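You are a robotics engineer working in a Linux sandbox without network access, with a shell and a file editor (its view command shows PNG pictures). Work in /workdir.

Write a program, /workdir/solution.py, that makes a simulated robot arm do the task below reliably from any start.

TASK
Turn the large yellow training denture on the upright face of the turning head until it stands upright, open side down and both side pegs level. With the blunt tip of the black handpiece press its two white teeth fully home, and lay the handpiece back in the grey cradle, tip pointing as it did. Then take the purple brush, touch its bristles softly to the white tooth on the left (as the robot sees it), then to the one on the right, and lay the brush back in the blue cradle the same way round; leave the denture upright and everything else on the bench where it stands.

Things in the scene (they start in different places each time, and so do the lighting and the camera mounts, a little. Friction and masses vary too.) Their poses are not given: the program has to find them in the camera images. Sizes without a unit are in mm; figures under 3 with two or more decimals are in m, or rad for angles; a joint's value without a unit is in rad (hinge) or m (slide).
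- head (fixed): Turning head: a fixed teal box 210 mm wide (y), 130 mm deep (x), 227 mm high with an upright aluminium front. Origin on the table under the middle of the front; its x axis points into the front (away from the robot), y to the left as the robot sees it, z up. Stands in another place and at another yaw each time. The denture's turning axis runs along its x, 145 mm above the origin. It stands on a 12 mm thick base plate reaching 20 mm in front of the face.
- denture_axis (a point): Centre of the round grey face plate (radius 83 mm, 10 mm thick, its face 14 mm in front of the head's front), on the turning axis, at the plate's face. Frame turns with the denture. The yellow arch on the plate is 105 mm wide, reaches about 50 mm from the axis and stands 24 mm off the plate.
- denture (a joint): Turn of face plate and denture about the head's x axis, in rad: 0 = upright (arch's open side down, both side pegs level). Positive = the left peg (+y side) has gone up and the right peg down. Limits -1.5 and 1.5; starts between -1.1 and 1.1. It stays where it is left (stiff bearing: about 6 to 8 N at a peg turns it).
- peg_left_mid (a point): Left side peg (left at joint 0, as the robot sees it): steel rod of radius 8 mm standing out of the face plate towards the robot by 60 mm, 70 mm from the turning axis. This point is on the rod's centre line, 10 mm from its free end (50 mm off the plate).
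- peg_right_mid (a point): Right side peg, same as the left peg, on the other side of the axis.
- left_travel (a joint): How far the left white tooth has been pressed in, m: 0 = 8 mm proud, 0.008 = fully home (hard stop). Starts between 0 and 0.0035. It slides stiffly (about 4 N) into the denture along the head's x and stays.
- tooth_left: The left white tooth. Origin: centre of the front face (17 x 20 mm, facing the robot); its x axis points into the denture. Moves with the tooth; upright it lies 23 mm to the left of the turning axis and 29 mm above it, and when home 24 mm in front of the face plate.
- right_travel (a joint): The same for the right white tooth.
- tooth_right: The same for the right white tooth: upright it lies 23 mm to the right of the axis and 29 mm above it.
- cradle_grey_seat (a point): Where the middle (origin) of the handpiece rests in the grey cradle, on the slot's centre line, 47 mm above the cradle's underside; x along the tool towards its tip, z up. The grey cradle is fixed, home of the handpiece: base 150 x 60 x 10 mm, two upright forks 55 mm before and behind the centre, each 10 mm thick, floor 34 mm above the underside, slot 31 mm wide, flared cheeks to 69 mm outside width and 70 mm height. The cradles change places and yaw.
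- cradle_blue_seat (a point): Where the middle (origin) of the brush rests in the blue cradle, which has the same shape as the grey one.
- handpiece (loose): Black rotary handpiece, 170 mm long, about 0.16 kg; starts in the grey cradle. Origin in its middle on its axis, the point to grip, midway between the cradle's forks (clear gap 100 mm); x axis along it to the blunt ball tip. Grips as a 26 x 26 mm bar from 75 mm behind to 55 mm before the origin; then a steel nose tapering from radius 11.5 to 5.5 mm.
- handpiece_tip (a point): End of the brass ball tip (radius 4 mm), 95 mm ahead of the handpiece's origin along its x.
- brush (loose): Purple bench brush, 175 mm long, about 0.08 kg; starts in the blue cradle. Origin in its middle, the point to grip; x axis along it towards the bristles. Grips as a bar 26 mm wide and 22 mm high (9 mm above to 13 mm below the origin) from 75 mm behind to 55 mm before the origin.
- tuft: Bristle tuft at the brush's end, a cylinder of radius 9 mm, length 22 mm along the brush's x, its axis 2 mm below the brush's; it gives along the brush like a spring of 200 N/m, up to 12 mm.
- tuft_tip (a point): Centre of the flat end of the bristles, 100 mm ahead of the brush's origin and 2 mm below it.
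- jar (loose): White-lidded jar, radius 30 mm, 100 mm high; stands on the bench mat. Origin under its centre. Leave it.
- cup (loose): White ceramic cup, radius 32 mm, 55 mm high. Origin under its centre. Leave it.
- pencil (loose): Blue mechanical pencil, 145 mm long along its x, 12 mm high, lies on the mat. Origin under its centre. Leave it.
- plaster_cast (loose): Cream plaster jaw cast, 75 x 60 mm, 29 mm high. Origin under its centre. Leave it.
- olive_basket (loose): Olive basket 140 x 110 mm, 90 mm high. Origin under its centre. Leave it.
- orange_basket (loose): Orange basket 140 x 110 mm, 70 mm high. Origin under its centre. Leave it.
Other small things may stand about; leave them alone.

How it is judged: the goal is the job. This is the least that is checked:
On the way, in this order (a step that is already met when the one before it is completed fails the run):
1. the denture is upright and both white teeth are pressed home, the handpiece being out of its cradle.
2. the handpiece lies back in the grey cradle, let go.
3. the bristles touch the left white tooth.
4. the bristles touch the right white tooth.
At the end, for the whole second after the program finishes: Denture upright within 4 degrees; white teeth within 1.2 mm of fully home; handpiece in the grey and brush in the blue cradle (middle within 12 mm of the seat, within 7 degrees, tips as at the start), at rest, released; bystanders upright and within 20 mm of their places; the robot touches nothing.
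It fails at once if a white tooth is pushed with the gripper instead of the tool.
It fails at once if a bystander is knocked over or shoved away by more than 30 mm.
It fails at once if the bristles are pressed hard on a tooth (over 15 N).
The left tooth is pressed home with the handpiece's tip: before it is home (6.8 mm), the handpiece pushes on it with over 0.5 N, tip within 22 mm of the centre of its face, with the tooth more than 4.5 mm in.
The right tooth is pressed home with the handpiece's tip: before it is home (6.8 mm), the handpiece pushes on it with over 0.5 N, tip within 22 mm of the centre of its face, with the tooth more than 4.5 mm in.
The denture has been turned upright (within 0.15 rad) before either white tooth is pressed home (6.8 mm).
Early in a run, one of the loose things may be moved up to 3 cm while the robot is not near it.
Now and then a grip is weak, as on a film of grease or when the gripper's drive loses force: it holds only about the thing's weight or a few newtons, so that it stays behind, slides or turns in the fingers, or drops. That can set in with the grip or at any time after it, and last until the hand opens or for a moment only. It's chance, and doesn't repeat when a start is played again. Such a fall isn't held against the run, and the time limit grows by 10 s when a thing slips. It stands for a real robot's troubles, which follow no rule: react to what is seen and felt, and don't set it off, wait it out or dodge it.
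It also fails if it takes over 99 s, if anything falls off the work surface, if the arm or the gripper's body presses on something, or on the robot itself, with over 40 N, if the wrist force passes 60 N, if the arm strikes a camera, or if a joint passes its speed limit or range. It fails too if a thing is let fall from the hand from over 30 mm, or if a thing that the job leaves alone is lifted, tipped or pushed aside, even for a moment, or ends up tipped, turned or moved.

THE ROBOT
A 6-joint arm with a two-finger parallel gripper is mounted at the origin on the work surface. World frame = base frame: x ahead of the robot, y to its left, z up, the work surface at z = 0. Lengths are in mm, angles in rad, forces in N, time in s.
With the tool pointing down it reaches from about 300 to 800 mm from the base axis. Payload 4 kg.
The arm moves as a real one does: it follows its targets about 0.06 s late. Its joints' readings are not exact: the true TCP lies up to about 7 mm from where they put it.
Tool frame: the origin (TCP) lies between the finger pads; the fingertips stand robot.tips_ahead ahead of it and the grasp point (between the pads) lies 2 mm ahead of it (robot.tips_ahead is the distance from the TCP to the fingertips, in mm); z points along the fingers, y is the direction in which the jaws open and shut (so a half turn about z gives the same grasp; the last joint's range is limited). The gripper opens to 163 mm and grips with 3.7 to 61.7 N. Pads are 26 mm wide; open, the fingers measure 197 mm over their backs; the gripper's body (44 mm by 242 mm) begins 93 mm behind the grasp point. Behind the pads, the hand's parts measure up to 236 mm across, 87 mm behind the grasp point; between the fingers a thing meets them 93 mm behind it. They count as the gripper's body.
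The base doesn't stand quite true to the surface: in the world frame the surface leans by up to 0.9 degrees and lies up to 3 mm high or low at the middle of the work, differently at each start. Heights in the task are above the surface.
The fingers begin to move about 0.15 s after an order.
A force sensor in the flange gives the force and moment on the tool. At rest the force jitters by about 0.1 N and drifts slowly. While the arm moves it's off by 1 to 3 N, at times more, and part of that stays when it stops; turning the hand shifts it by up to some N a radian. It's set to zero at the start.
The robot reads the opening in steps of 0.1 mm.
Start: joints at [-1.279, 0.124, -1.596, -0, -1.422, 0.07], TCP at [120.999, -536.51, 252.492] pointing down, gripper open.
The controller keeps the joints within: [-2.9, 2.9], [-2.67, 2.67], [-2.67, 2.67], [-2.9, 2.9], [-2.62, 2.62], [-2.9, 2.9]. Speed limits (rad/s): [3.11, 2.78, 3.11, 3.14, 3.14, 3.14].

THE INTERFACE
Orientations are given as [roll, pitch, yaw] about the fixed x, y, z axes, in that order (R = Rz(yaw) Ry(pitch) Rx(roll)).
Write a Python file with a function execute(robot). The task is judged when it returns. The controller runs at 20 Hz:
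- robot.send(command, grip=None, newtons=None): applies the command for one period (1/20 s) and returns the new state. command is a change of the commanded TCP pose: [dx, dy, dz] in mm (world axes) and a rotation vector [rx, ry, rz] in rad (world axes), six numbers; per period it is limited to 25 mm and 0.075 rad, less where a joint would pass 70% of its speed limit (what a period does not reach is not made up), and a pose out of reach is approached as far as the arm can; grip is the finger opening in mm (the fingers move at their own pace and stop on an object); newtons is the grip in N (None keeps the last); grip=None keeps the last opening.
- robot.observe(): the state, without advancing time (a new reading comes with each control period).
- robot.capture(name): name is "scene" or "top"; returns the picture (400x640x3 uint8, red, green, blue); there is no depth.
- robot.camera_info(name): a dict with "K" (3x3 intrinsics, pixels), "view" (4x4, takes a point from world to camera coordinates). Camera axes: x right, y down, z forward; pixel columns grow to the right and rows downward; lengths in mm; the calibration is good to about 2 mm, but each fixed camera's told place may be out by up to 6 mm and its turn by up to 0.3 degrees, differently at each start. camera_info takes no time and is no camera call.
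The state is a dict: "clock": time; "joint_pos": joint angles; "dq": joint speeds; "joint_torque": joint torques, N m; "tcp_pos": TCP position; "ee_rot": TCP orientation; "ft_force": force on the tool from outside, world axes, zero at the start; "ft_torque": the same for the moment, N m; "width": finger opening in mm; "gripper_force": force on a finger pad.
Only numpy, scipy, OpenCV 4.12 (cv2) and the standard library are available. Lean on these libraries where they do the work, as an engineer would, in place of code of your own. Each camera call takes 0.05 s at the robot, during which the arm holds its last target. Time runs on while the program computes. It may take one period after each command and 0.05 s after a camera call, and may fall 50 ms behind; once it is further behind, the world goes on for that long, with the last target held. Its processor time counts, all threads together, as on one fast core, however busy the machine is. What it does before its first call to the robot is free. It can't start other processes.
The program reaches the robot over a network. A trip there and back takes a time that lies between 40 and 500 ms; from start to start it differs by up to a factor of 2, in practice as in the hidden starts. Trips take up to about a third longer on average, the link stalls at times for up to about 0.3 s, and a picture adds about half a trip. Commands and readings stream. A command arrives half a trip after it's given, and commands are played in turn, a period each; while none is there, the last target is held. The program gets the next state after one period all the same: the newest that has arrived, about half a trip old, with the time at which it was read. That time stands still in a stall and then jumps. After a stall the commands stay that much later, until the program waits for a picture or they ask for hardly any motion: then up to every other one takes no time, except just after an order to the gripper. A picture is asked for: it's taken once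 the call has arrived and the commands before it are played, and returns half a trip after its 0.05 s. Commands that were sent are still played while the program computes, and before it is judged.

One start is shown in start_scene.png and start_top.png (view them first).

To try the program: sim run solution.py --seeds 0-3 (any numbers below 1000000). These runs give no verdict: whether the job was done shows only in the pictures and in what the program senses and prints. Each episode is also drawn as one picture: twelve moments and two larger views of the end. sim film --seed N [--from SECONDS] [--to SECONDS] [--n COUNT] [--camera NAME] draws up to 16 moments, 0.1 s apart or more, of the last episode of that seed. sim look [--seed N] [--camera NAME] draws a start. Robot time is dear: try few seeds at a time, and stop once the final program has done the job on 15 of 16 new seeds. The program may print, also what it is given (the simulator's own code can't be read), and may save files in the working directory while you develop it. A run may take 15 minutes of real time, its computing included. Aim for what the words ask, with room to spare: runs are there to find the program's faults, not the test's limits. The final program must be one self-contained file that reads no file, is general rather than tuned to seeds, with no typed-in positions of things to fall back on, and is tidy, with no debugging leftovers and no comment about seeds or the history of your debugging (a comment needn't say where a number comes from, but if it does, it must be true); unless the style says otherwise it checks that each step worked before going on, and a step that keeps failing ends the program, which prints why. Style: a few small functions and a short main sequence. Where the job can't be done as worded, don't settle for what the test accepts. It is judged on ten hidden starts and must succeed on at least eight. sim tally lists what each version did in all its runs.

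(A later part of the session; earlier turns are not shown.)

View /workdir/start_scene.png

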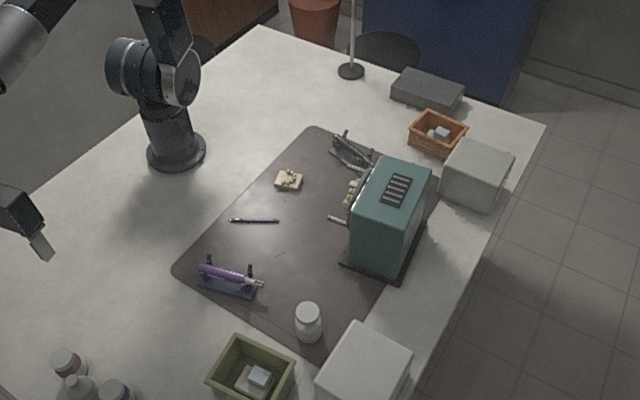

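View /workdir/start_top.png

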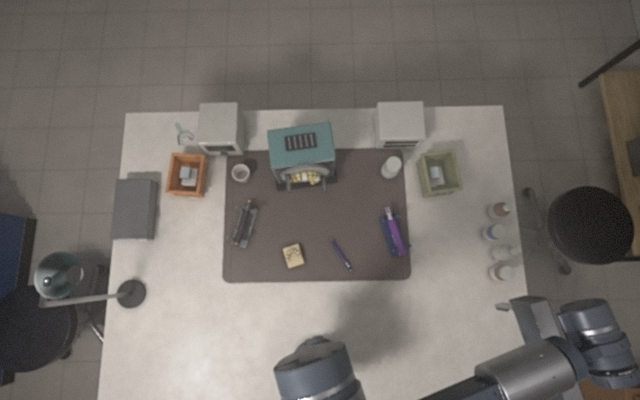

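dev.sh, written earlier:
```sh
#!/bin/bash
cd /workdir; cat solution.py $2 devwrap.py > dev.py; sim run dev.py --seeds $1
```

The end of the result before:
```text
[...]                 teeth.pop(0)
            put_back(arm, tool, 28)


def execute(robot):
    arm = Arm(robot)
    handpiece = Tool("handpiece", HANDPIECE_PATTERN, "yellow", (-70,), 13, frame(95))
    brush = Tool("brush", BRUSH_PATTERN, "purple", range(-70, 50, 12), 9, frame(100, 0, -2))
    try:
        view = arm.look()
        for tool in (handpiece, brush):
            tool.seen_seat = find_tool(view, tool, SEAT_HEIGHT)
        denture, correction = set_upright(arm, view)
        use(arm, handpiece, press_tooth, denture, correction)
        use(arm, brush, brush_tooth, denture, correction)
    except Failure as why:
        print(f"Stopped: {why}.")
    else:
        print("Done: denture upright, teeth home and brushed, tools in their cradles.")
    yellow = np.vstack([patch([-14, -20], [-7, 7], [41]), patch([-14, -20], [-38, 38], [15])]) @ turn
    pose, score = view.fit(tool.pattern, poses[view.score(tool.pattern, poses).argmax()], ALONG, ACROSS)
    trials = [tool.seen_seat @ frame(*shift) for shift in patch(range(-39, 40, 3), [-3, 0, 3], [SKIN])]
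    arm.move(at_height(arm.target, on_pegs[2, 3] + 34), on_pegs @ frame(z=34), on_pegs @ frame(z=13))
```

```bash
cd /workdir && cat -n solution.py
```

```bash
cd /workdir && cat dev.sh devwrap.py i1.py i2.py i3.py; sim tally
```

```text
     1	"""Turn the denture upright, press its white teeth home, then brush them.
     2	
     3	The cameras place things to about a centimetre; the rest is found by touch.
     4	Poses are 4x4 matrices (mm, rad). The hand's pose has its origin at the TCP,
     5	x along a held tool, y along the jaws' travel and z up the fingers.
     6	"""
     7	from contextlib import contextmanager
     8	from dataclasses import dataclass
     9	
    10	import cv2
    11	import numpy as np
    12	from scipy.ndimage import map_coordinates, maximum_filter
    13	from scipy.optimize import minimize
    14	from scipy.spatial.transform import Rotation
    15	from scipy.special import expit
    16	
    17	PERIOD = 0.05
    18	X, Y, Z = np.eye(3)
    19	LEFT, RIGHT = 1, -1
    20	WORKSPACE = (250, 850, -450, 450)      # x and y ranges searched in pictures
    21	ATTEMPTS = 5
    22	
    23	# Head and denture. The denture's frame is at the centre of the face plate.
    24	HEAD_TOP, AXIS_HEIGHT, TOP_TO_PLATE = 222, 145, 79
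    25	PEG_ORBIT, PEG_RADIUS, PEG_LENGTH = 70, 8, 60
    26	TOOTH_HOME, TOOTH_Y, TOOTH_Z, TOOTH_TRAVEL = 24, 23, 29, 8
    27	
    28	# Tools and cradles.
    29	SEAT_HEIGHT, BAR_WIDTH, SLOT_PLAY = 47, 26, 2.5
    30	SEAT_TOLERANCE = 7
    31	
    32	# Hand.
    33	PAD_WIDTH, FINGER_THICKNESS = 26, 17
    34	SENSOR_LEVER = 0.197                   # m from the force sensor to the TCP
    35	LIGHT_GRIP, PEG_GRIP, FIRM_GRIP = 3.7, 14, 35
    36	PEG_OVERLAP = 7                        # from a peg's free end to the TCP
    37	CARRY_HEIGHT = 165
    38	WRIST_RANGE = 2.8
    39	
    40	
    41	class Failure(Exception):
    42	    """A step did not work."""
    43	
    44	
    45	@contextmanager
    46	def reporting(step):
    47	    try:
    48	        yield
    49	    except Failure as why:
    50	        print(f"Trouble in {step}: {why}.")
    51	
    52	
    53	def attempts(step):
    54	    """Contexts for repeated tries at a step, each of which survives a Failure."""
    55	    for _ in range(ATTEMPTS):
    56	        yield reporting(step)
    57	    raise Failure(f"{step} keeps failing")
    58	
    59	
    60	def frame(x=0, y=0, z=0, yaw=0, pitch=0, roll=0):
    61	    pose = np.eye(4)
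    62	    pose[:3, :3] = Rotation.from_euler("xyz", [roll, pitch, yaw]).as_matrix()
    63	    pose[:3, 3] = x, y, z
    64	    return pose
    65	
    66	
    67	def coordinates(pose):
    68	    """The inverse of frame(): x, y, z, yaw, pitch, roll."""
    69	    return np.r_[pose[:3, 3], Rotation.from_matrix(pose[:3, :3]).as_euler("xyz")[::-1]]
    70	
    71	
    72	def offset(reference, pose):
    73	    """Coordinates of a pose in a reference frame."""
    74	    return coordinates(np.linalg.inv(reference) @ pose)
    75	
    76	
    77	def at_height(pose, z):
    78	    return frame(z=z - pose[2, 3]) @ pose
    79	
    80	
    81	# ---------------------------------------------------------------- vision
    82	
    83	def patch(xs, ys, zs=(0,)):
    84	    return np.stack(np.meshgrid(xs, ys, zs), -1).reshape(-1, 3).astype(float)
    85	
    86	
    87	# A pattern is a list of contrasts on a thing, in its own frame:
    88	# (colour, usual difference, points with more of it, points with less or a level).
    89	BAR = np.linspace(-58, 42, 11)
    90	NOSE = [62, 68, 74, 86, 89]
    91	HANDPIECE_PATTERN = [
    92	    ("yellow", 0.08, patch([-70], [-4, 4]),
    93	     np.vstack([patch([-88, -52], [-4, 4]), patch([-70], [-20, 20])])),
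    94	    ("yellow", 0.12, patch([-70], [-4, 4]), patch(BAR, [0])),
    95	    ("light", 0.25, patch([-70], [-6, 0, 6]), patch([-61], [-6, 0, 6])),
    96	    ("dull", 0.25, patch(BAR, [-9, 9]), 0.65),
    97	    ("red", 0.06, patch([-70], [-4, 4]), 0.0),
    98	    ("black", 0.25, patch(BAR, [-9, 9]), patch(BAR, [-45, -18, 18, 45])),
    99	    ("red", 0.06, patch(BAR, [-55, 55]), patch(BAR, [-9, 0, 9])),
   100	    ("light", 0.4, patch([59, 65], [-3, 3]), patch([42, 48], [-7, 7])),
   101	    ("light", 0.2, patch(NOSE, [0]), patch(NOSE, [-11, 11])),
   102	]
   103	BRUSH_PATTERN = [
   104	    ("purple", 0.25, patch(BAR, [-5, 5]), patch(BAR, [22])),
   105	    ("purple", 0.25, patch(BAR, [-5, 5]), patch(BAR, [-22])),
   106	    ("purple", 0.25, patch([-64], [-5, 5]), patch([-86], [-5, 5])),
   107	    ("light", 0.5, patch(NOSE, [-3, 3]), patch(NOSE, [-14, 14])),
   108	    ("light", 0.4, patch([58], [-4, 4]), patch([48], [-4, 4])),
   109	]
   110	WIDE, DEEP = np.linspace(-90, 90, 19), np.linspace(-45, 50, 10)
   111	HEAD_TOP_PATTERN = [
   112	    ("teal", 0.3, patch([59], WIDE), patch([69], WIDE)),
   113	    ("teal", 0.3, patch([-57], WIDE), patch([-67], WIDE)),
   114	    ("teal", 0.3, patch(DEEP, [-99, 99]), patch(DEEP, [-109, 109])),
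   115	    ("light", 1.0, patch([-19, 39], WIDE / 2), patch([-12, 32], WIDE / 2)),
   116	    ("light", 1.0, patch(range(-10, 31, 8), [-54, 54]), patch(range(-10, 31, 8), [-46, 46])),
   117	]
   118	SKIN = 5                               # what is seen of a tool lies this far above its axis
   119	ALONG, ACROSS, TURN = np.diag([3, 3, 0, 0.03])[[0, 1, 3]]     # first steps of a fit
   120	
   121	
   122	class View:
   123	    """A picture as colour maps that can be sampled at points in the world."""
   124	
   125	    def __init__(self, image, projection):
   126	        self.projection = projection
   127	        logs = np.log(cv2.GaussianBlur(image, (0, 0), 0.6) + 10)
   128	        bench = logs[logs[..., 1] > np.percentile(logs[..., 1], 80)]      # taken as white
   129	        r, g, b = rgb = np.moveaxis(logs - np.median(bench, 0), 2, 0)
   130	        light, colourful = rgb.mean(0), np.ptp(rgb, axis=0)
   131	        self.maps = dict(light=light, shade=np.minimum(light, -0.35), black=-light - 2 * colourful,
   132	                         dull=expit((0.13 - colourful) / 0.02) * expit((-0.4 - light) / 0.08),
   133	                         red=r - (g + b) / 2, yellow=(r + g) / 2 - b,
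   134	                         purple=(r + b) / 2 - g, teal=np.minimum(g, b) - r)
   135	
   136	    def sample(self, colour, poses, points):
   137	        matrix = self.projection @ poses
   138	        u, v, w = np.moveaxis(matrix[..., :3] @ points.T + matrix[..., 3:], -2, 0)
   139	        return map_coordinates(self.maps[colour], [v / w, u / w], order=1, mode="nearest")
   140	
   141	    def plan(self, colour, z, step):
   142	        """A map of the workspace at one height, and the point under each cell."""
   143	        xs, ys = np.arange(*WORKSPACE[:2], step), np.arange(*WORKSPACE[2:], step)
   144	        points = patch(xs, ys, [z])
   145	        shape = len(ys), len(xs)
   146	        return self.sample(colour, np.eye(4), points).reshape(shape), points.reshape(*shape, 3)
   147	
   148	    def score(self, pattern, poses):
   149	        """How well a pattern shows at each pose: 0 not at all, about 0.8 as usual."""
   150	        def mean(colour, points):
   151	            return points if np.isscalar(points) else self.sample(colour, poses, points).mean(-1)
   152	
   153	        contrasts = [(mean(colour, more) - mean(colour, less)) / usual
   154	                     for colour, usual, more, less in pattern]
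   155	        return np.mean(1 - np.exp(-1.5 * np.maximum(contrasts, -1)), 0)
   156	
   157	    def fit(self, pattern, pose, *freedoms):
   158	        """The best pose near a given one, and its score."""
   159	        n = len(freedoms)
   160	        simplex = np.vstack([np.zeros(n), np.eye(n)])
   161	        best = minimize(lambda p: -self.score(pattern, pose @ frame(*p @ freedoms)), simplex[0],
   162	                        method="Nelder-Mead",
   163	                        options=dict(initial_simplex=simplex, xatol=0.05, fatol=1e-3))
   164	        return pose @ frame(*best.x @ freedoms), -best.fun
   165	
   166	
   167	def find_head_top(view):
   168	    teal, points = view.plan("teal", HEAD_TOP, 2)
   169	    teal = cv2.GaussianBlur(teal, (0, 0), 1)
   170	    mask = teal > cv2.blur(teal, (15, 15)).max() / 2
   171	    count, labels, stats, _ = cv2.connectedComponentsWithStats(mask.astype(np.uint8))
   172	    if count > 1:
   173	        top = points[labels == 1 + stats[1:, cv2.CC_STAT_AREA].argmax()]
   174	        centre, size, angle = cv2.minAreaRect(top[:, :2].astype(np.float32))
   175	        if 100 < min(size) < 160 and 180 < max(size) < 240:
   176	            pose = frame(*centre, HEAD_TOP, np.radians((angle + 45) % 90 - 45))
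   177	            return view.fit(HEAD_TOP_PATTERN, pose, ALONG, ACROSS, TURN)[0]
   178	    raise Failure("the head is not to be seen")
   179	
   180	
   181	def denture_pattern(angle):
   182	    """Bright pegs, and white teeth among yellow ones, at one turn of the denture."""
   183	    turn = frame(roll=angle)[:3, :3].T
   184	    white = patch([-18, -24], [-TOOTH_Y, TOOTH_Y], [TOOTH_Z + 4]) @ turn
   185	    yellow = np.vstack([patch([-14, -20], [-7, 7], [41]), patch([-14, -20], [-38, 38], [15])]) @ turn
   186	    pattern = [("yellow", 0.3, yellow, white), ("light", 0.5, white, yellow)]
   187	    shaft = np.linspace(-56, -34, 6)
   188	    for _, y, z in patch([0], [PEG_ORBIT, -PEG_ORBIT]) @ turn:
   189	        pattern += [("light", 0.6, patch(shaft, [y], [z]), patch(shaft, [y - 11, y + 11], [z])),
   190	                    ("light", 0.6, patch([-56], [y], [z]), patch([-66], [y], [z]))]
   191	    return pattern
   192	
   193	
   194	def find_denture(view):
   195	    """The upright denture's frame, and how far the denture is turned from it."""
   196	    plate = find_head_top(view) @ frame(-TOP_TO_PLATE, 0, AXIS_HEIGHT - HEAD_TOP)
   197	    poses = np.array([plate @ frame(*shift) for shift in patch(range(-4, 7, 2), range(-5, 6))])
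   198	    angles = np.arange(-1.3, 1.3, 0.025)
   199	    scores = np.array([view.score(denture_pattern(angle), poses) for angle in angles])
   200	    i, j = np.unravel_index(scores.argmax(), scores.shape)
   201	    return poses[j], angles[i]
   202	
   203	
   204	def straighten(view, pose):
   205	    """Turn a tool's pose until the edges along the tool and its cradle are sharpest."""
   206	    poses = np.array([pose @ frame(yaw=yaw) for yaw in np.arange(-0.22, 0.22, 0.004)])
   207	    xs, ys = np.arange(-60, 46, 4), np.arange(-36, 37, 1.5)
   208	    sharpness = 0
   209	    for colour, weight in (("shade", 1), ("purple", 6)):
   210	        profiles = view.sample(colour, poses, patch(xs, ys)).reshape(-1, len(ys), len(xs)).mean(2)
   211	        sharpness += weight * np.square(np.diff(profiles)).sum(1)
   212	    return poses[sharpness.argmax()]
   213	
   214	
   215	def best_tool_pose(view, tool, poses):
   216	    """Refine the best of some groups of trial poses. Return the pose and its score."""
   217	    scores = view.score(tool.pattern, poses)
   218	    fits = [view.fit(tool.pattern, poses[i, scores[i].argmax()], ALONG, ACROSS, TURN)
   219	            for i in np.argsort(-scores.max(1))[:3]]
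   220	    pose = straighten(view, max(fits, key=lambda fit: fit[1])[0])
   221	    poses = np.array([pose @ frame(y=y) for y in range(-16, 17, 2)])
   222	    pose, score = view.fit(tool.pattern, poses[view.score(tool.pattern, poses).argmax()], ALONG, ACROSS)
   223	    return pose @ frame(z=-SKIN), score
   224	
   225	
   226	def find_tool(view, tool, height):
   227	    """Search the workspace for a tool whose axis lies at the given height."""
   228	    plan, points = view.plan(tool.mark, height + SKIN, 3)
   229	    blobs = cv2.GaussianBlur(plan, (0, 0), 1.5) - cv2.GaussianBlur(plan, (0, 0), 5)
   230	    plain = cv2.GaussianBlur(view.plan("yellow", height, 3)[0], (0, 0), 8) < 0.2
   231	    peaks = plain & (blobs == maximum_filter(blobs, 5))
   232	    spots = points[peaks][np.argsort(-blobs[peaks])[:30 // len(tool.mark_x)]]
   233	    turns = np.array([frame(yaw=yaw) for yaw in np.arange(-np.pi, np.pi, 0.05)])
   234	    turns = np.concatenate([turns @ frame(-x) for x in tool.mark_x])
   235	    pose, score = best_tool_pose(view, tool, np.array([frame(*p) for p in spots])[:, None] @ turns)
   236	    if score < 0.45:
   237	        raise Failure(f"the {tool.name} is not to be seen")
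   238	    return pose
   239	
   240	
   241	def find_in_cradle(view, tool):
   242	    """The tool's pose if it lies along its cradle, otherwise None."""
   243	    trials = [tool.seen_seat @ frame(*shift) for shift in patch(range(-39, 40, 3), [-3, 0, 3], [SKIN])]
   244	    pose, score = best_tool_pose(view, tool, np.array([trials]))
   245	    x, y, _, yaw, _, _ = offset(tool.seen_seat, pose)
   246	    if score > 0.52 and abs(y) < 7 and abs(yaw) < 0.09:
   247	        return tool.seen_seat @ frame(x)
   248	    return None
   249	
   250	
   251	def clearest_grip(view, pose):
   252	    """How far along a fallen tool the fingers have most bare mat to stand on."""
   253	    xs = np.arange(-28, 29, 7)
   254	    poses = np.array([pose @ frame(x) for x in xs])
   255	    footprint = patch(range(-18, 19, 4), [-46, -38, -30, -23, 23, 30, 38, 46])
   256	    clutter = 0.0005 * np.abs(xs)
   257	    for colour in ("yellow", "red"):
   258	        values = view.sample(colour, poses, footprint)
   259	        clutter += np.abs(values - np.median(values)).max(1)
   260	    return xs[clutter.argmin()]
   261	
   262	
   263	# ---------------------------------------------------------------- the arm
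   264	
   265	LOOKOUT = frame(345, -25, CARRY_HEIGHT)     # from here the arm hides neither head nor cradles
   266	
   267	
   268	class Arm:
   269	    """Smooth moves, moves until contact, the jaws and the cameras."""
   270	
   271	    def __init__(self, robot):
   272	        self.robot = robot
   273	        self.tips = robot.tips_ahead
   274	        self.state = robot.observe()
   275	        self.target = self.park = self.pose
   276	        self.zero = self.wrench
   277	
   278	    @property
   279	    def pose(self):
   280	        return frame(*self.state["tcp_pos"], *self.state["ee_rot"][::-1]) @ frame(roll=np.pi)
   281	
   282	    @property
   283	    def width(self):
   284	        return self.state["width"]
   285	
   286	    @property
   287	    def wrench(self):
   288	        """Force and moment at the sensor, in the hand's axes."""
   289	        return np.array([self.state["ft_force"], self.state["ft_torque"]]) @ self.target[:3, :3]
   290	
   291	    def step(self, target=None, grip=None, newtons=None):
   292	        target = self.target if target is None else target
   293	        turn = Rotation.from_matrix(target[:3, :3] @ self.target[:3, :3].T).as_rotvec()
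   294	        shift = (target - self.target)[:3, 3]
   295	        shift *= 24.5 / max(24.5, np.linalg.norm(shift))
   296	        self.state = self.robot.send(np.r_[shift, turn], grip, newtons)
   297	        self.target = frame(*self.target[:3, 3] + shift - target[:3, 3]) @ target
   298	
   299	    def hold(self, readings):
   300	        """Stay for a number of fresh readings; return their mean wrench."""
   301	        wrenches = []
< truncated lines 302-361 >
...rget back to just short of where the arm is."""
   362	        lead = offset(self.pose, self.target)[:3] @ direction
   363	        self.step(self.target @ frame(*-direction * (lead + 1.5)))
   364	        self.hold(4)
   365	        self.hold_until(lambda: (self.zero - self.wrench)[0] @ direction < 10, 20)
   366	
   367	    def touch(self, direction, distance, what, newtons=3):
   368	        """Creep until something resists; return the hand's pose there."""
   369	        for _, (force, _) in self.creep(direction, distance, 13):
   370	            if -force @ direction > newtons:
   371	                pose = self.pose
   372	                self.relax(direction)
   373	                return pose
   374	        raise Failure(f"the fingers missed {what}")
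   375	
   376	    def open(self, width):
   377	        self.step(grip=width, newtons=LIGHT_GRIP)
   378	        self.hold_until(lambda: self.width > width - 4)
   379	
   380	    def close_lightly(self):
   381	        self.step(grip=0, newtons=LIGHT_GRIP)
   382	        self.hold_until(lambda: self.state["gripper_force"] > 1 or self.width < 4)
   383	        self.hold(2)
   384	
   385	    def squeeze(self, newtons, what):
   386	        """Grip a thing, and start afresh if the fingers fall short of their force."""
   387	        for attempt in attempts(f"gripping {what}"):
   388	            with attempt:
   389	                self.close_lightly()
   390	                self.step(newtons=newtons)
   391	                if self.hold_until(lambda: self.state["gripper_force"] > 0.7 * newtons, 14):
   392	                    return
   393	                self.open(40)
   394	                raise Failure("the grip is weak")
   395	
   396	    def feel_between(self, thickness, what):
   397	        """Close lightly on a thing. Return its middle, and the side it pushes the hand to."""
   398	        self.settle()
   399	        zero, opening = self.hold(2), self.width
   400	        self.close_lightly()
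   401	        push = (self.hold(2) - zero)[1, 0] / SENSOR_LEVER
   402	        side = np.sign(push) if abs(push) > 2 else 0
   403	        if self.width < thickness - 6 or (not side and self.width > thickness + 6):
   404	            self.open(opening)
   405	            raise Failure(f"what is between the fingers is not {what}")
   406	        return self.pose @ frame(y=side * (self.width - thickness) / 2), side
   407	
   408	    def look(self):
   409	        info = self.robot.camera_info("top")
   410	        image = np.mean([self.robot.capture("top") for _ in range(3)], 0, np.float32)
   411	        return View(image, info["K"] @ info["view"][:3])
   412	
   413	    def look_from(self, pose):
   414	        """Rise, take the hand to a pose out of the camera's way, and look."""
   415	        self.move(at_height(self.target, max(CARRY_HEIGHT, self.target[2, 3])), pose)
   416	        return self.look()
   417	
   418	
   419	# ---------------------------------------------------------------- the denture
   420	
   421	def peg(denture, angle, side):
   422	    """Where the hand holds a peg, well clear of the teeth."""
   423	    return denture @ frame(PEG_OVERLAP - PEG_LENGTH, side * PEG_ORBIT * np.cos(angle),
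   424	                           side * PEG_ORBIT * np.sin(angle))
   425	
   426	
   427	def turn_by_peg(arm, denture, angle):
   428	    """Lead the higher peg down to about level; return the denture's frame, x and y as felt."""
   429	    side = LEFT if angle > 0 else RIGHT
   430	    reach = PEG_OVERLAP + PAD_WIDTH / 2
   431	    before = peg(denture, angle, side) @ frame(-reach - 18, 0, -3)
   432	    arm.step(grip=0)
   433	    arm.move(at_height(before @ frame(-25), arm.park[2, 3]), before)
   434	    contact = arm.touch(X, 34, "the peg's end")
   435	    denture = denture @ frame(offset(peg(denture, angle, side), contact)[0] + reach)
   436	
   437	    arm.open(64)
   438	    arm.move(peg(denture, angle, side) @ frame(z=-2))
   439	    middle, _ = arm.feel_between(2 * PEG_RADIUS, "the peg")
   440	    denture = denture @ frame(y=offset(peg(denture, angle, side), middle)[1])
   441	    if abs(angle) > 0.15:
   442	        arm.move(peg(denture, angle, side) @ frame(z=-2))
   443	        arm.hold(4)
   444	        arm.squeeze(PEG_GRIP, "the peg")
   445	        for share in (1 + np.cos(np.linspace(0, np.pi, int(30 * abs(angle)) + 10))) / 2:
   446	            arm.step(peg(denture, angle * share, side) @ frame(z=-2))
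   447	        arm.hold(4)
   448	        arm.open(36)
   449	        middle, _ = arm.feel_between(2 * PEG_RADIUS, "the peg")
   450	        shortfall = offset(peg(denture, 0, side), middle)[1]
   451	        if abs(shortfall) > 7:
   452	            raise Failure("the peg did not follow the fingers")
   453	        denture = denture @ frame(y=shortfall)
   454	    arm.open(44)
   455	    return denture
   456	
   457	
   458	def level_pegs(arm, denture):
   459	    """Press on both pegs at once, which levels them; return the denture's frame, z as felt."""
   460	    on_pegs = denture @ frame(PEG_OVERLAP - PEG_LENGTH, 0, PEG_RADIUS + arm.tips)
   461	    arm.step(grip=2 * PEG_ORBIT - FINGER_THICKNESS)
   462	    arm.move(at_height(arm.target, on_pegs[2, 3] + 34), on_pegs @ frame(z=34), on_pegs @ frame(z=13))
   463	    arm.step(newtons=FIRM_GRIP)
   464	    level = False
   465	    for _, (force, moment) in arm.creep(-Z, 32, 14):
   466	        one_sided = abs(moment[0] - force[1] * SENSOR_LEVER) / (PEG_ORBIT / 1000)
   467	        level = force[2] > 18 and one_sided < 0.6 * force[2]
   468	        if level or force[2] > 35:
   469	            break
   470	    denture = denture @ frame(z=offset(on_pegs, arm.pose)[2])
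   471	    arm.relax(-Z)
   472	    arm.move(arm.target @ frame(z=15), arm.target @ frame(-50, 0, 20))
   473	    if not level:
   474	        raise Failure("the pegs did not come level")
   475	    return denture
   476	
   477	
   478	def set_upright(arm, view):
   479	    """Turn the denture upright. Return its frame as felt, and the camera's error there."""
   480	    for attempt in attempts("turning the denture"):
   481	        with attempt:
   482	            if view is None:
   483	                arm.open(max(44, min(arm.width + 20, 160)))
   484	                arm.move(arm.target @ frame(-45))
   485	                view = arm.look_from(LOOKOUT)
   486	            seen, angle = find_denture(view)
   487	            felt = level_pegs(arm, turn_by_peg(arm, seen, angle))
   488	            return felt, frame(*(felt - seen)[:3, 3] * [1, 1, 0.5])
   489	        view = None
   490	
   491	
   492	# ---------------------------------------------------------------- the tools
   493	
   494	@dataclass
   495	class Tool:
   496	    name: str
   497	    pattern: list
   498	    mark: str                       # the colour that gives it away ...
   499	    mark_x: tuple                   # ... and where along the tool that is
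   500	    top: float                      # height of the bar's top above the origin
   501	    tip: np.ndarray
   502	    seen_seat: np.ndarray = None    # its place in the cradle, as the top camera has it
   503	    seat: np.ndarray = None         # the same, as the arm has it
   504	    held: np.ndarray = None         # its pose in the hand
   505	    teeth_moved: tuple = ()         # the teeth that were felt to give way under it
   506	    deepest: float = 6              # how far past a tooth's face its tip may seem to get
   507	
   508	
   509	def locate(arm, tool):
   510	    """Look for a tool in its cradle, then elsewhere.
   511	
   512	    Return its pose, whether it is in the cradle, and where along it to grip.
   513	    """
   514	    for lookout in (LOOKOUT, arm.park):
   515	        view = arm.look_from(lookout)
   516	        pose = find_in_cradle(view, tool)
   517	        if pose is not None:
   518	            return pose, True, 0
   519	    pose = find_tool(view, tool, BAR_WIDTH / 2)
   520	    if np.all(np.abs(offset(tool.seen_seat, pose)[:2]) < (100, 40)):
   521	        pose = find_tool(view, tool, SEAT_HEIGHT)
   522	    return pose, False, clearest_grip(view, pose)
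   523	
   524	
   525	def holds(arm):
   526	    return BAR_WIDTH - 7 < arm.width < BAR_WIDTH + 9
   527	
   528	
   529	def check_held(arm, tool):
   530	    if not holds(arm):
   531	        raise Failure(f"the {tool.name} has left the fingers")
   532	
   533	
   534	def pick_up(arm, tool, pose, in_cradle, along):
   535	    """Feel for the tool's top and sides, grip it in the middle and lift it."""
   536	    yaw, bearing = coordinates(pose)[3], np.arctan2(pose[1, 3], pose[0, 3])
   537	    within_reach = np.clip(yaw, max(bearing, 0) - WRIST_RANGE, min(bearing, 0) + WRIST_RANGE)
   538	    if abs(yaw - within_reach) > 0.45:
   539	        raise Failure(f"the {tool.name} lies the wrong way round for the wrist")
   540	    pose = pose @ frame(along, yaw=within_reach - yaw)
   541	
   542	    doubt = 13 if in_cradle else 32
   543	    on_top = pose @ frame(z=tool.top + arm.tips)
   544	    arm.step(grip=0, newtons=FIRM_GRIP)
   545	    arm.move(at_height(on_top, CARRY_HEIGHT - 25), on_top @ frame(z=doubt))
   546	    contact = arm.touch(-Z, 2 * doubt + 15, f"the {tool.name}")
   547	    pose = pose @ frame(z=offset(on_top, contact)[2])
   548	
   549	    grasp = frame(z=-2 if in_cradle else 3)     # on the bench the fingertips must stay clear of it
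   550	    arm.step(arm.target @ frame(z=2))
   551	    arm.open(48)
   552	    arm.move(pose @ grasp)
   553	    middle, side = arm.feel_between(BAR_WIDTH, f"the {tool.name}")
   554	    pose = pose @ frame(y=offset(pose, middle)[1] + in_cradle * side * SLOT_PLAY)
   555	    if side:
   556	        arm.open(arm.width + 12)
   557	        arm.move(pose @ grasp)
   558	        arm.settle()
   559	    arm.squeeze(FIRM_GRIP, f"the {tool.name}")
   560	    arm.hold(2)
   561	
   562	    tool.held = frame(-along, 0, -offset(pose, arm.pose)[2])
   563	    to_seat = offset(pose, tool.seat)[0]
   564	    if in_cradle and abs(to_seat) < SEAT_TOLERANCE:
   565	        tool.seat = pose @ frame(to_seat)
   566	    arm.move(arm.target @ frame(z=35), at_height(arm.target, CARRY_HEIGHT))
   567	
   568	
   569	def aim(arm, tool, denture, side, gap):
   570	    """Bring the tool's tip to a gap before a white tooth's home position."""
   571	    tooth = denture @ frame(-TOOTH_HOME - gap, side * TOOTH_Y, TOOTH_Z)
   572	    goal = tooth @ np.linalg.inv(tool.held @ tool.tip)
   573	    check_held(arm, tool)
   574	    ahead, aside, _, yaw, _, _ = offset(goal, arm.target)
   575	    if abs(aside) > 60 or abs(yaw) > 0.02:
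   576	        arm.move(goal @ frame(-50), goal)
   577	    else:
   578	        arm.move(arm.target @ frame(-ahead - 4), goal)
   579	    check_held(arm, tool)
   580	
   581	
   582	def press_tooth(arm, tool, denture, side):
   583	    """A white tooth gives way under a few newtons, then meets its hard stop."""
   584	    gap = TOOTH_TRAVEL + 11
   585	    aim(arm, tool, denture, side, gap)
   586	    first, stopped = np.inf, False
   587	    for travel, (_, moment) in arm.creep(X, gap + 12, 11):
   588	        push = moment[1] / SENSOR_LEVER
   589	        first = min(first, travel) if push > 1 else first
   590	        stopped = push > 11
   591	        if stopped or travel - first > TOOTH_TRAVEL + 3:
   592	            break
   593	    arm.relax(X)
   594	    if travel - first > 3:
   595	        tool.teeth_moved += (side,)
   596	    if not stopped:
   597	        raise Failure("no hard stop was felt; the handpiece has slipped")
   598	    if side not in tool.teeth_moved:
   599	        raise Failure("the handpiece's tip met something other than the white tooth")
   600	
   601	
   602	def brush_tooth(arm, tool, denture, side):
   603	    """Press the bristles in by a few millimetres. Beside the tooth they would go deeper."""
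   604	    gap = 12
   605	    aim(arm, tool, denture, side, gap)
   606	    for travel, (_, moment) in arm.creep(X, gap + 12, 10):
   607	        if moment[1] / SENSOR_LEVER > 0.7:
   608	            break
   609	    else:
   610	        raise Failure("the bristles did not meet the tooth")
   611	    arm.hold(8)
   612	    if travel - gap > tool.deepest:
   613	        tool.deepest = travel - gap + 2         # found again with a fresh grip, it is the tooth
   614	        raise Failure("the bristles went deeper than the tooth; the brush may have slipped")
   615	
   616	
   617	def put_back(arm, tool, doubt):
   618	    """Lower the tool into its cradle, slowly for the last `doubt` mm, and let go."""
   619	    goal = tool.seat @ np.linalg.inv(tool.held)
   620	    arm.move(at_height(arm.target @ frame(-55), CARRY_HEIGHT), at_height(goal, CARRY_HEIGHT - 15),
   621	             goal @ frame(z=doubt))
   622	    check_held(arm, tool)
   623	    touched = False
   624	    for travel, (force, _) in arm.creep(-Z, doubt + 5, 16, slower_after=doubt - 2):
   625	        if not touched and force[2] > 2.5:
   626	            touched = True
   627	            arm.step(newtons=LIGHT_GRIP)        # lets a tilted tool swing level
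   628	        if touched and (travel > doubt - 2 or force[2] > 20):
   629	            break
   630	    arm.relax(-Z)
   631	    arm.open(46)
   632	
   633	
   634	def use(arm, tool, work, denture, correction):
   635	    """Work on both teeth with a tool and lay it back, taking it up again as often as needed."""
   636	    tool.seat = correction @ tool.seen_seat
   637	    teeth = [LEFT, RIGHT]
   638	    for attempt in attempts(f"the work with the {tool.name}"):
   639	        with attempt:
   640	            if holds(arm):
   641	                put_back(arm, tool, 62)
   642	            pose, in_cradle, along = locate(arm, tool)
   643	            if not teeth and in_cradle and abs(offset(tool.seen_seat, pose)[0]) < SEAT_TOLERANCE:
   644	                return
   645	            pick_up(arm, tool, correction @ pose, in_cradle, along)
   646	            while teeth:
   647	                work(arm, tool, denture, teeth[0])
   648	                teeth.pop(0)
   649	            put_back(arm, tool, 28)
   650	
   651	
   652	def execute(robot):
   653	    arm = Arm(robot)
   654	    handpiece = Tool("handpiece", HANDPIECE_PATTERN, "yellow", (-70,), 13, frame(95))
   655	    brush = Tool("brush", BRUSH_PATTERN, "purple", range(-70, 50, 12), 9, frame(100, 0, -2))
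   656	    try:
   657	        view = arm.look()
   658	        for tool in (handpiece, brush):
   659	            tool.seen_seat = find_tool(view, tool, SEAT_HEIGHT)
   660	        denture, correction = set_upright(arm, view)
   661	        use(arm, handpiece, press_tooth, denture, correction)
   662	        use(arm, brush, brush_tooth, denture, correction)
   663	    except Failure as why:
   664	        print(f"Stopped: {why}.")
   665	    else:
   666	        print("Done: denture upright, teeth home and brushed, tools in their cradles.")
```

```text
#!/bin/bash
cd /workdir; cat solution.py $2 devwrap.py > dev.py; sim run dev.py --seeds $1

import pickle, time, sys, os
_LOG=[];_PICS=[];_CALLS=[];_stack=['']
_ID='%d_%d'%(time.time()*1000,os.getpid())
def _dump(): pickle.dump(dict(log=_LOG,pics=_PICS,calls=_CALLS),open('/workdir/logs/%s.pkl'%_ID,'wb'))
def _fmt(r):
    if isinstance(r,tuple): return '('+', '.join(_fmt(x) for x in r)+')'
    if isinstance(r,np.ndarray) and r.shape==(4,4): c=coordinates(r); return '[%.1f %.1f %.1f | %.1f %.1f]'%(*c[:3],*np.degrees(c[3:5]))
    if isinstance(r,(float,np.floating)): return '%.2f'%r
    return str(r)
_now=lambda: _LOG[-1][2]['clock'] if _LOG else 0
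def _wrap(f,name):
    def g(*a,**k):
        _stack.append(name); t=_now()
        try:
            r=f(*a,**k); _CALLS.append((name,t,r)); print('%5.1f-%5.1f %s %s'%(t,_now(),name,_fmt(r))); return r
        except Failure as e:
            print('%5.1f-%5.1f %s FAIL %s'%(t,_now(),name,e)); raise
        finally: _stack.pop()
    return g
for _n in 'find_denture find_tool turn_by_peg level_pegs pick_up press_tooth brush_tooth put_back locate inspect find_held'.split():
    if _n in globals(): globals()[_n]=_wrap(globals()[_n],_n)
Arm.feel_between=_wrap(Arm.feel_between,'  feel'); Arm.touch=_wrap(Arm.touch,'  touch')
_step=Arm.step
def _s(self,*a,**k):
    _step(self,*a,**k); _LOG.append(('/'.join(x.strip() for x in _stack[1:]),self.target,self.state))
    if len(_LOG)%40==0 or np.linalg.norm(self.state['ft_force'])>40: pickle.dump(dict(log=_LOG[-60:]),open('/workdir/logs/%s.tail'%_ID,'wb'))
Arm.step=_s
_vi=View.__init__
def _v(self,im,P): _PICS.append((_now(),im.astype(np.float16),P,_LOG[-1][1] if _LOG else None)); _vi(self,im,P)
View.__init__=_v
_ex=execute
def execute(robot):
    print('log',_ID)
    try: _ex(robot)
    finally: _dump()
WHICH,AT,MODE='handpiece',2,'drop'
_aim=aim; _cnt={}
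def aim(arm,tool,denture,side,gap):
    _aim(arm,tool,denture,side,gap)
    k=_cnt[tool.name]=_cnt.get(tool.name,0)+1
    mode=int(abs(tool.seen_seat[0,3])*10)%1
    if tool.name==WHICH and k==AT:
        if MODE=='drop':
            arm.move(arm.target@frame(-20,yaw=0.5)); arm.jaws(40); arm.hold(10); arm.jaws(0); check_held(arm,tool)
        if MODE=='weak': arm.step(newtons=3.7)
WHICH,AT,MODE='brush',1,'drop'
_aim=aim; _cnt={}
def aim(arm,tool,denture,side,gap):
    _aim(arm,tool,denture,side,gap)
    k=_cnt[tool.name]=_cnt.get(tool.name,0)+1
    mode=int(abs(tool.seen_seat[0,3])*10)%1
    if tool.name==WHICH and k==AT:
        if MODE=='drop':
            arm.move(arm.target@frame(-20,yaw=0.5)); arm.jaws(40); arm.hold(10); arm.jaws(0); check_held(arm,tool)
        if MODE=='weak': arm.step(newtons=3.7)
WHICH,AT,MODE='handpiece',1,'weak'
_aim=aim; _cnt={}
def aim(arm,tool,denture,side,gap):
    _aim(arm,tool,denture,side,gap)
    k=_cnt[tool.name]=_cnt.get(tool.name,0)+1
    mode=int(abs(tool.seen_seat[0,3])*10)%1
    if tool.name==WHICH and k==AT:
        if MODE=='drop':
            arm.move(arm.target@frame(-20,yaw=0.5)); arm.jaws(40); arm.hold(10); arm.jaws(0); check_held(arm,tool)
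        if MODE=='weak': arm.step(newtons=3.7)
versions 1-5: 20 runs
version 6, dev.py: 2 runs, on seeds 1-2; peak wrist force 32 N, highest fall 1 mm, largest shift of a thing to be left alone 0 mm
version 7, dev.py: 1 runs, on seeds 2; peak wrist force 32 N, highest fall 0 mm, largest shift of a thing to be left alone 0 mm
version 8, dev.py: 4 runs, on seeds 4-7; peak wrist force 44 N, highest fall 0 mm, largest shift of a thing to be left alone 0 mm
version 9, dev.py: 1 runs, on seeds 20; peak wrist force 29 N, highest fall 0 mm, largest shift of a thing to be left alone 0 mm
version 10, dev.py: 1 runs, on seeds 21; peak wrist force 1 N, highest fall 0 mm, largest shift of a thing to be left alone 0 mm
version 11, dev.py: 1 runs, on seeds 22; peak wrist force 33 N, highest fall 0 mm, largest shift of a thing to be left alone 0 mm
version 12, grab.py: 32 runs, on seeds 100-131; peak wrist force 0 N, highest fall 0 mm, largest shift of a thing to be left alone 0 mm
version 13, dev.py: 1 runs, on seeds 20; peak wrist force 34 N, highest fall 93 mm, largest shift of a thing to be left alone 36 mm
version 14, dev.py: 1 runs, on seeds 21; peak wrist force 37 N, highest fall 132 mm, largest shift of a thing to be left alone 0 mm
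version 15, dev.py: 1 runs, on seeds 22; peak wrist force 35 N, highest fall 1 mm, largest shift of a thing to be left alone 0 mm
version 16, dev.py: 8 runs, on seeds 30-37; peak wrist force 32 N, highest fall 0 mm, largest shift of a thing to be left alone 0 mm
version 17, dev.py: 1 runs, on seeds 36; peak wrist force 28 N, highest fall 0 mm, largest shift of a thing to be left alone 0 mm
The program as it stands hasn't run.
```

```bash
cd /workdir && sed -n 298,366p solution.py; python3 - <<'E'
s=open('solution.py').read()
def rep(a,b):
    global s
    assert s.count(a)==1,a
    s=s.replace(a,b)
rep('''    yellow = np.vstack([patch([-14, -20], [-7, 7], [41]), patch([-14, -20], [-38, 38], [15])]) @ turn
''','''    yellow = np.vstack([patch([-14, -20], [-7, 7], [41]),
                        patch([-14, -20], [-38, 38], [15])]) @ turn
''')
rep('''    pose, score = view.fit(tool.pattern, poses[view.score(tool.pattern, poses).argmax()], ALONG, ACROSS)
''','''    pose = poses[view.score(tool.pattern, poses).argmax()]
    pose, score = view.fit(tool.pattern, pose, ALONG, ACROSS)
''')
rep('''    trials = [tool.seen_seat @ frame(*shift) for shift in patch(range(-39, 40, 3), [-3, 0, 3], [SKIN])]
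''','''    shifts = patch(range(-39, 40, 3), [-3, 0, 3], [SKIN])
    trials = [tool.seen_seat @ frame(*shift) for shift in shifts]
''')
rep('''    arm.move(at_height(arm.target, on_pegs[2, 3] + 34), on_pegs @ frame(z=34), on_pegs @ frame(z=13))
''','''    above = on_pegs @ frame(z=34)
    arm.move(at_height(arm.target, above[2, 3]), above, on_pegs @ frame(z=13))
''')
rep('grip it in the middle and lift it','grip it `along` mm from its middle and lift it')
rep('the jaws and the cameras.','the jaws and the top camera.')
rep('The cameras place things','The top camera places things')
open('solution.py','w').write(s)
E
awk 'length>100' solution.py; sed -i 's/arm.jaws(40); arm.hold(10); arm.jaws(0)/arm.open(40); arm.hold(10); arm.close_lightly()/' i1.py i2.py i3.py
```

```text

    def hold(self, readings):
        """Stay for a number of fresh readings; return their mean wrench."""
        wrenches = []
        while len(wrenches) < readings:
            clock = self.state["clock"]
            self.step()
            if self.state["clock"] > clock:
                wrenches.append(self.wrench)
        return np.mean(wrenches, 0)

    def hold_until(self, condition, readings=40):
        for _ in range(readings):
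            self.hold(1)
            if condition():
                return True
        return False

    def settle(self):
        """Wait until the arm has played its commands and come to rest."""
        if not self.hold_until(lambda: np.linalg.norm((self.pose - self.target)[:3, 3]) < 3
                               and np.abs(self.state["dq"]).max() < 0.02):
            raise Failure("the arm does not reach its target")

    def move(self, *waypoints):
        """Minimum-jerk legs through the waypoints, overlapping at the corners."""
        stops = np.array([coordinates(pose) for pose in (self.target, *waypoints)])
        legs = np.diff(stops, axis=0)
        lengths = np.linalg.norm(legs[:, :3], axis=1)
        times = np.maximum.reduce([lengths / 250, np.sqrt(lengths / 140),
                                   1.4 * np.abs(legs[:, 3:]).sum(1) + PERIOD])
        starts = np.r_[0, np.cumsum(times[:-1] - 0.4 * np.minimum(times[:-1], times[1:]))]
        zero = self.state["ft_force"]
        for t in np.arange(PERIOD, starts[-1] + times[-1] + PERIOD, PERIOD):
            s = np.clip((t - starts) / times, 0, 1)
            self.step(frame(*stops[0] + (s ** 3 * (10 - 15 * s + 6 * s * s)) @ legs))
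            if np.linalg.norm(self.state["ft_force"] - zero) > 22:
                self.step(frame(*(self.pose - self.target)[:3, 3]) @ self.target)
                self.hold(8)
                raise Failure("the hand ran into something")

    def creep(self, direction, distance, speed, slower_after=np.inf):
        """Go slowly along a hand axis, yielding the travel and the change of wrench.

        The target never gets far ahead of the arm, which bounds the force of a
        contact however late the readings are.
        """
        self.settle()
        self.zero, start = self.hold(3), self.target
        max_lead = 5 - abs(direction[2])            # the arm is stiffest along z
        for _ in range(int((3 * distance / speed + 2) / PERIOD)):
            stride = speed * PERIOD
            if offset(start, self.target)[:3] @ direction > slower_after:
                stride /= 2.5
            if offset(self.pose, self.target)[:3] @ direction > max_lead:
                stride = 0
            self.step(self.target @ frame(*direction * stride))
            travel = offset(start, self.pose)[:3] @ direction
            yield travel, self.wrench - self.zero
            if travel > distance:
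                return

    def relax(self, direction):
        """End a contact: take the target back to just short of where the arm is."""
        lead = offset(self.pose, self.target)[:3] @ direction
        self.step(self.target @ frame(*-direction * (lead + 1.5)))
        self.hold(4)
        self.hold_until(lambda: (self.zero - self.wrench)[0] @ direction < 10, 20)
```

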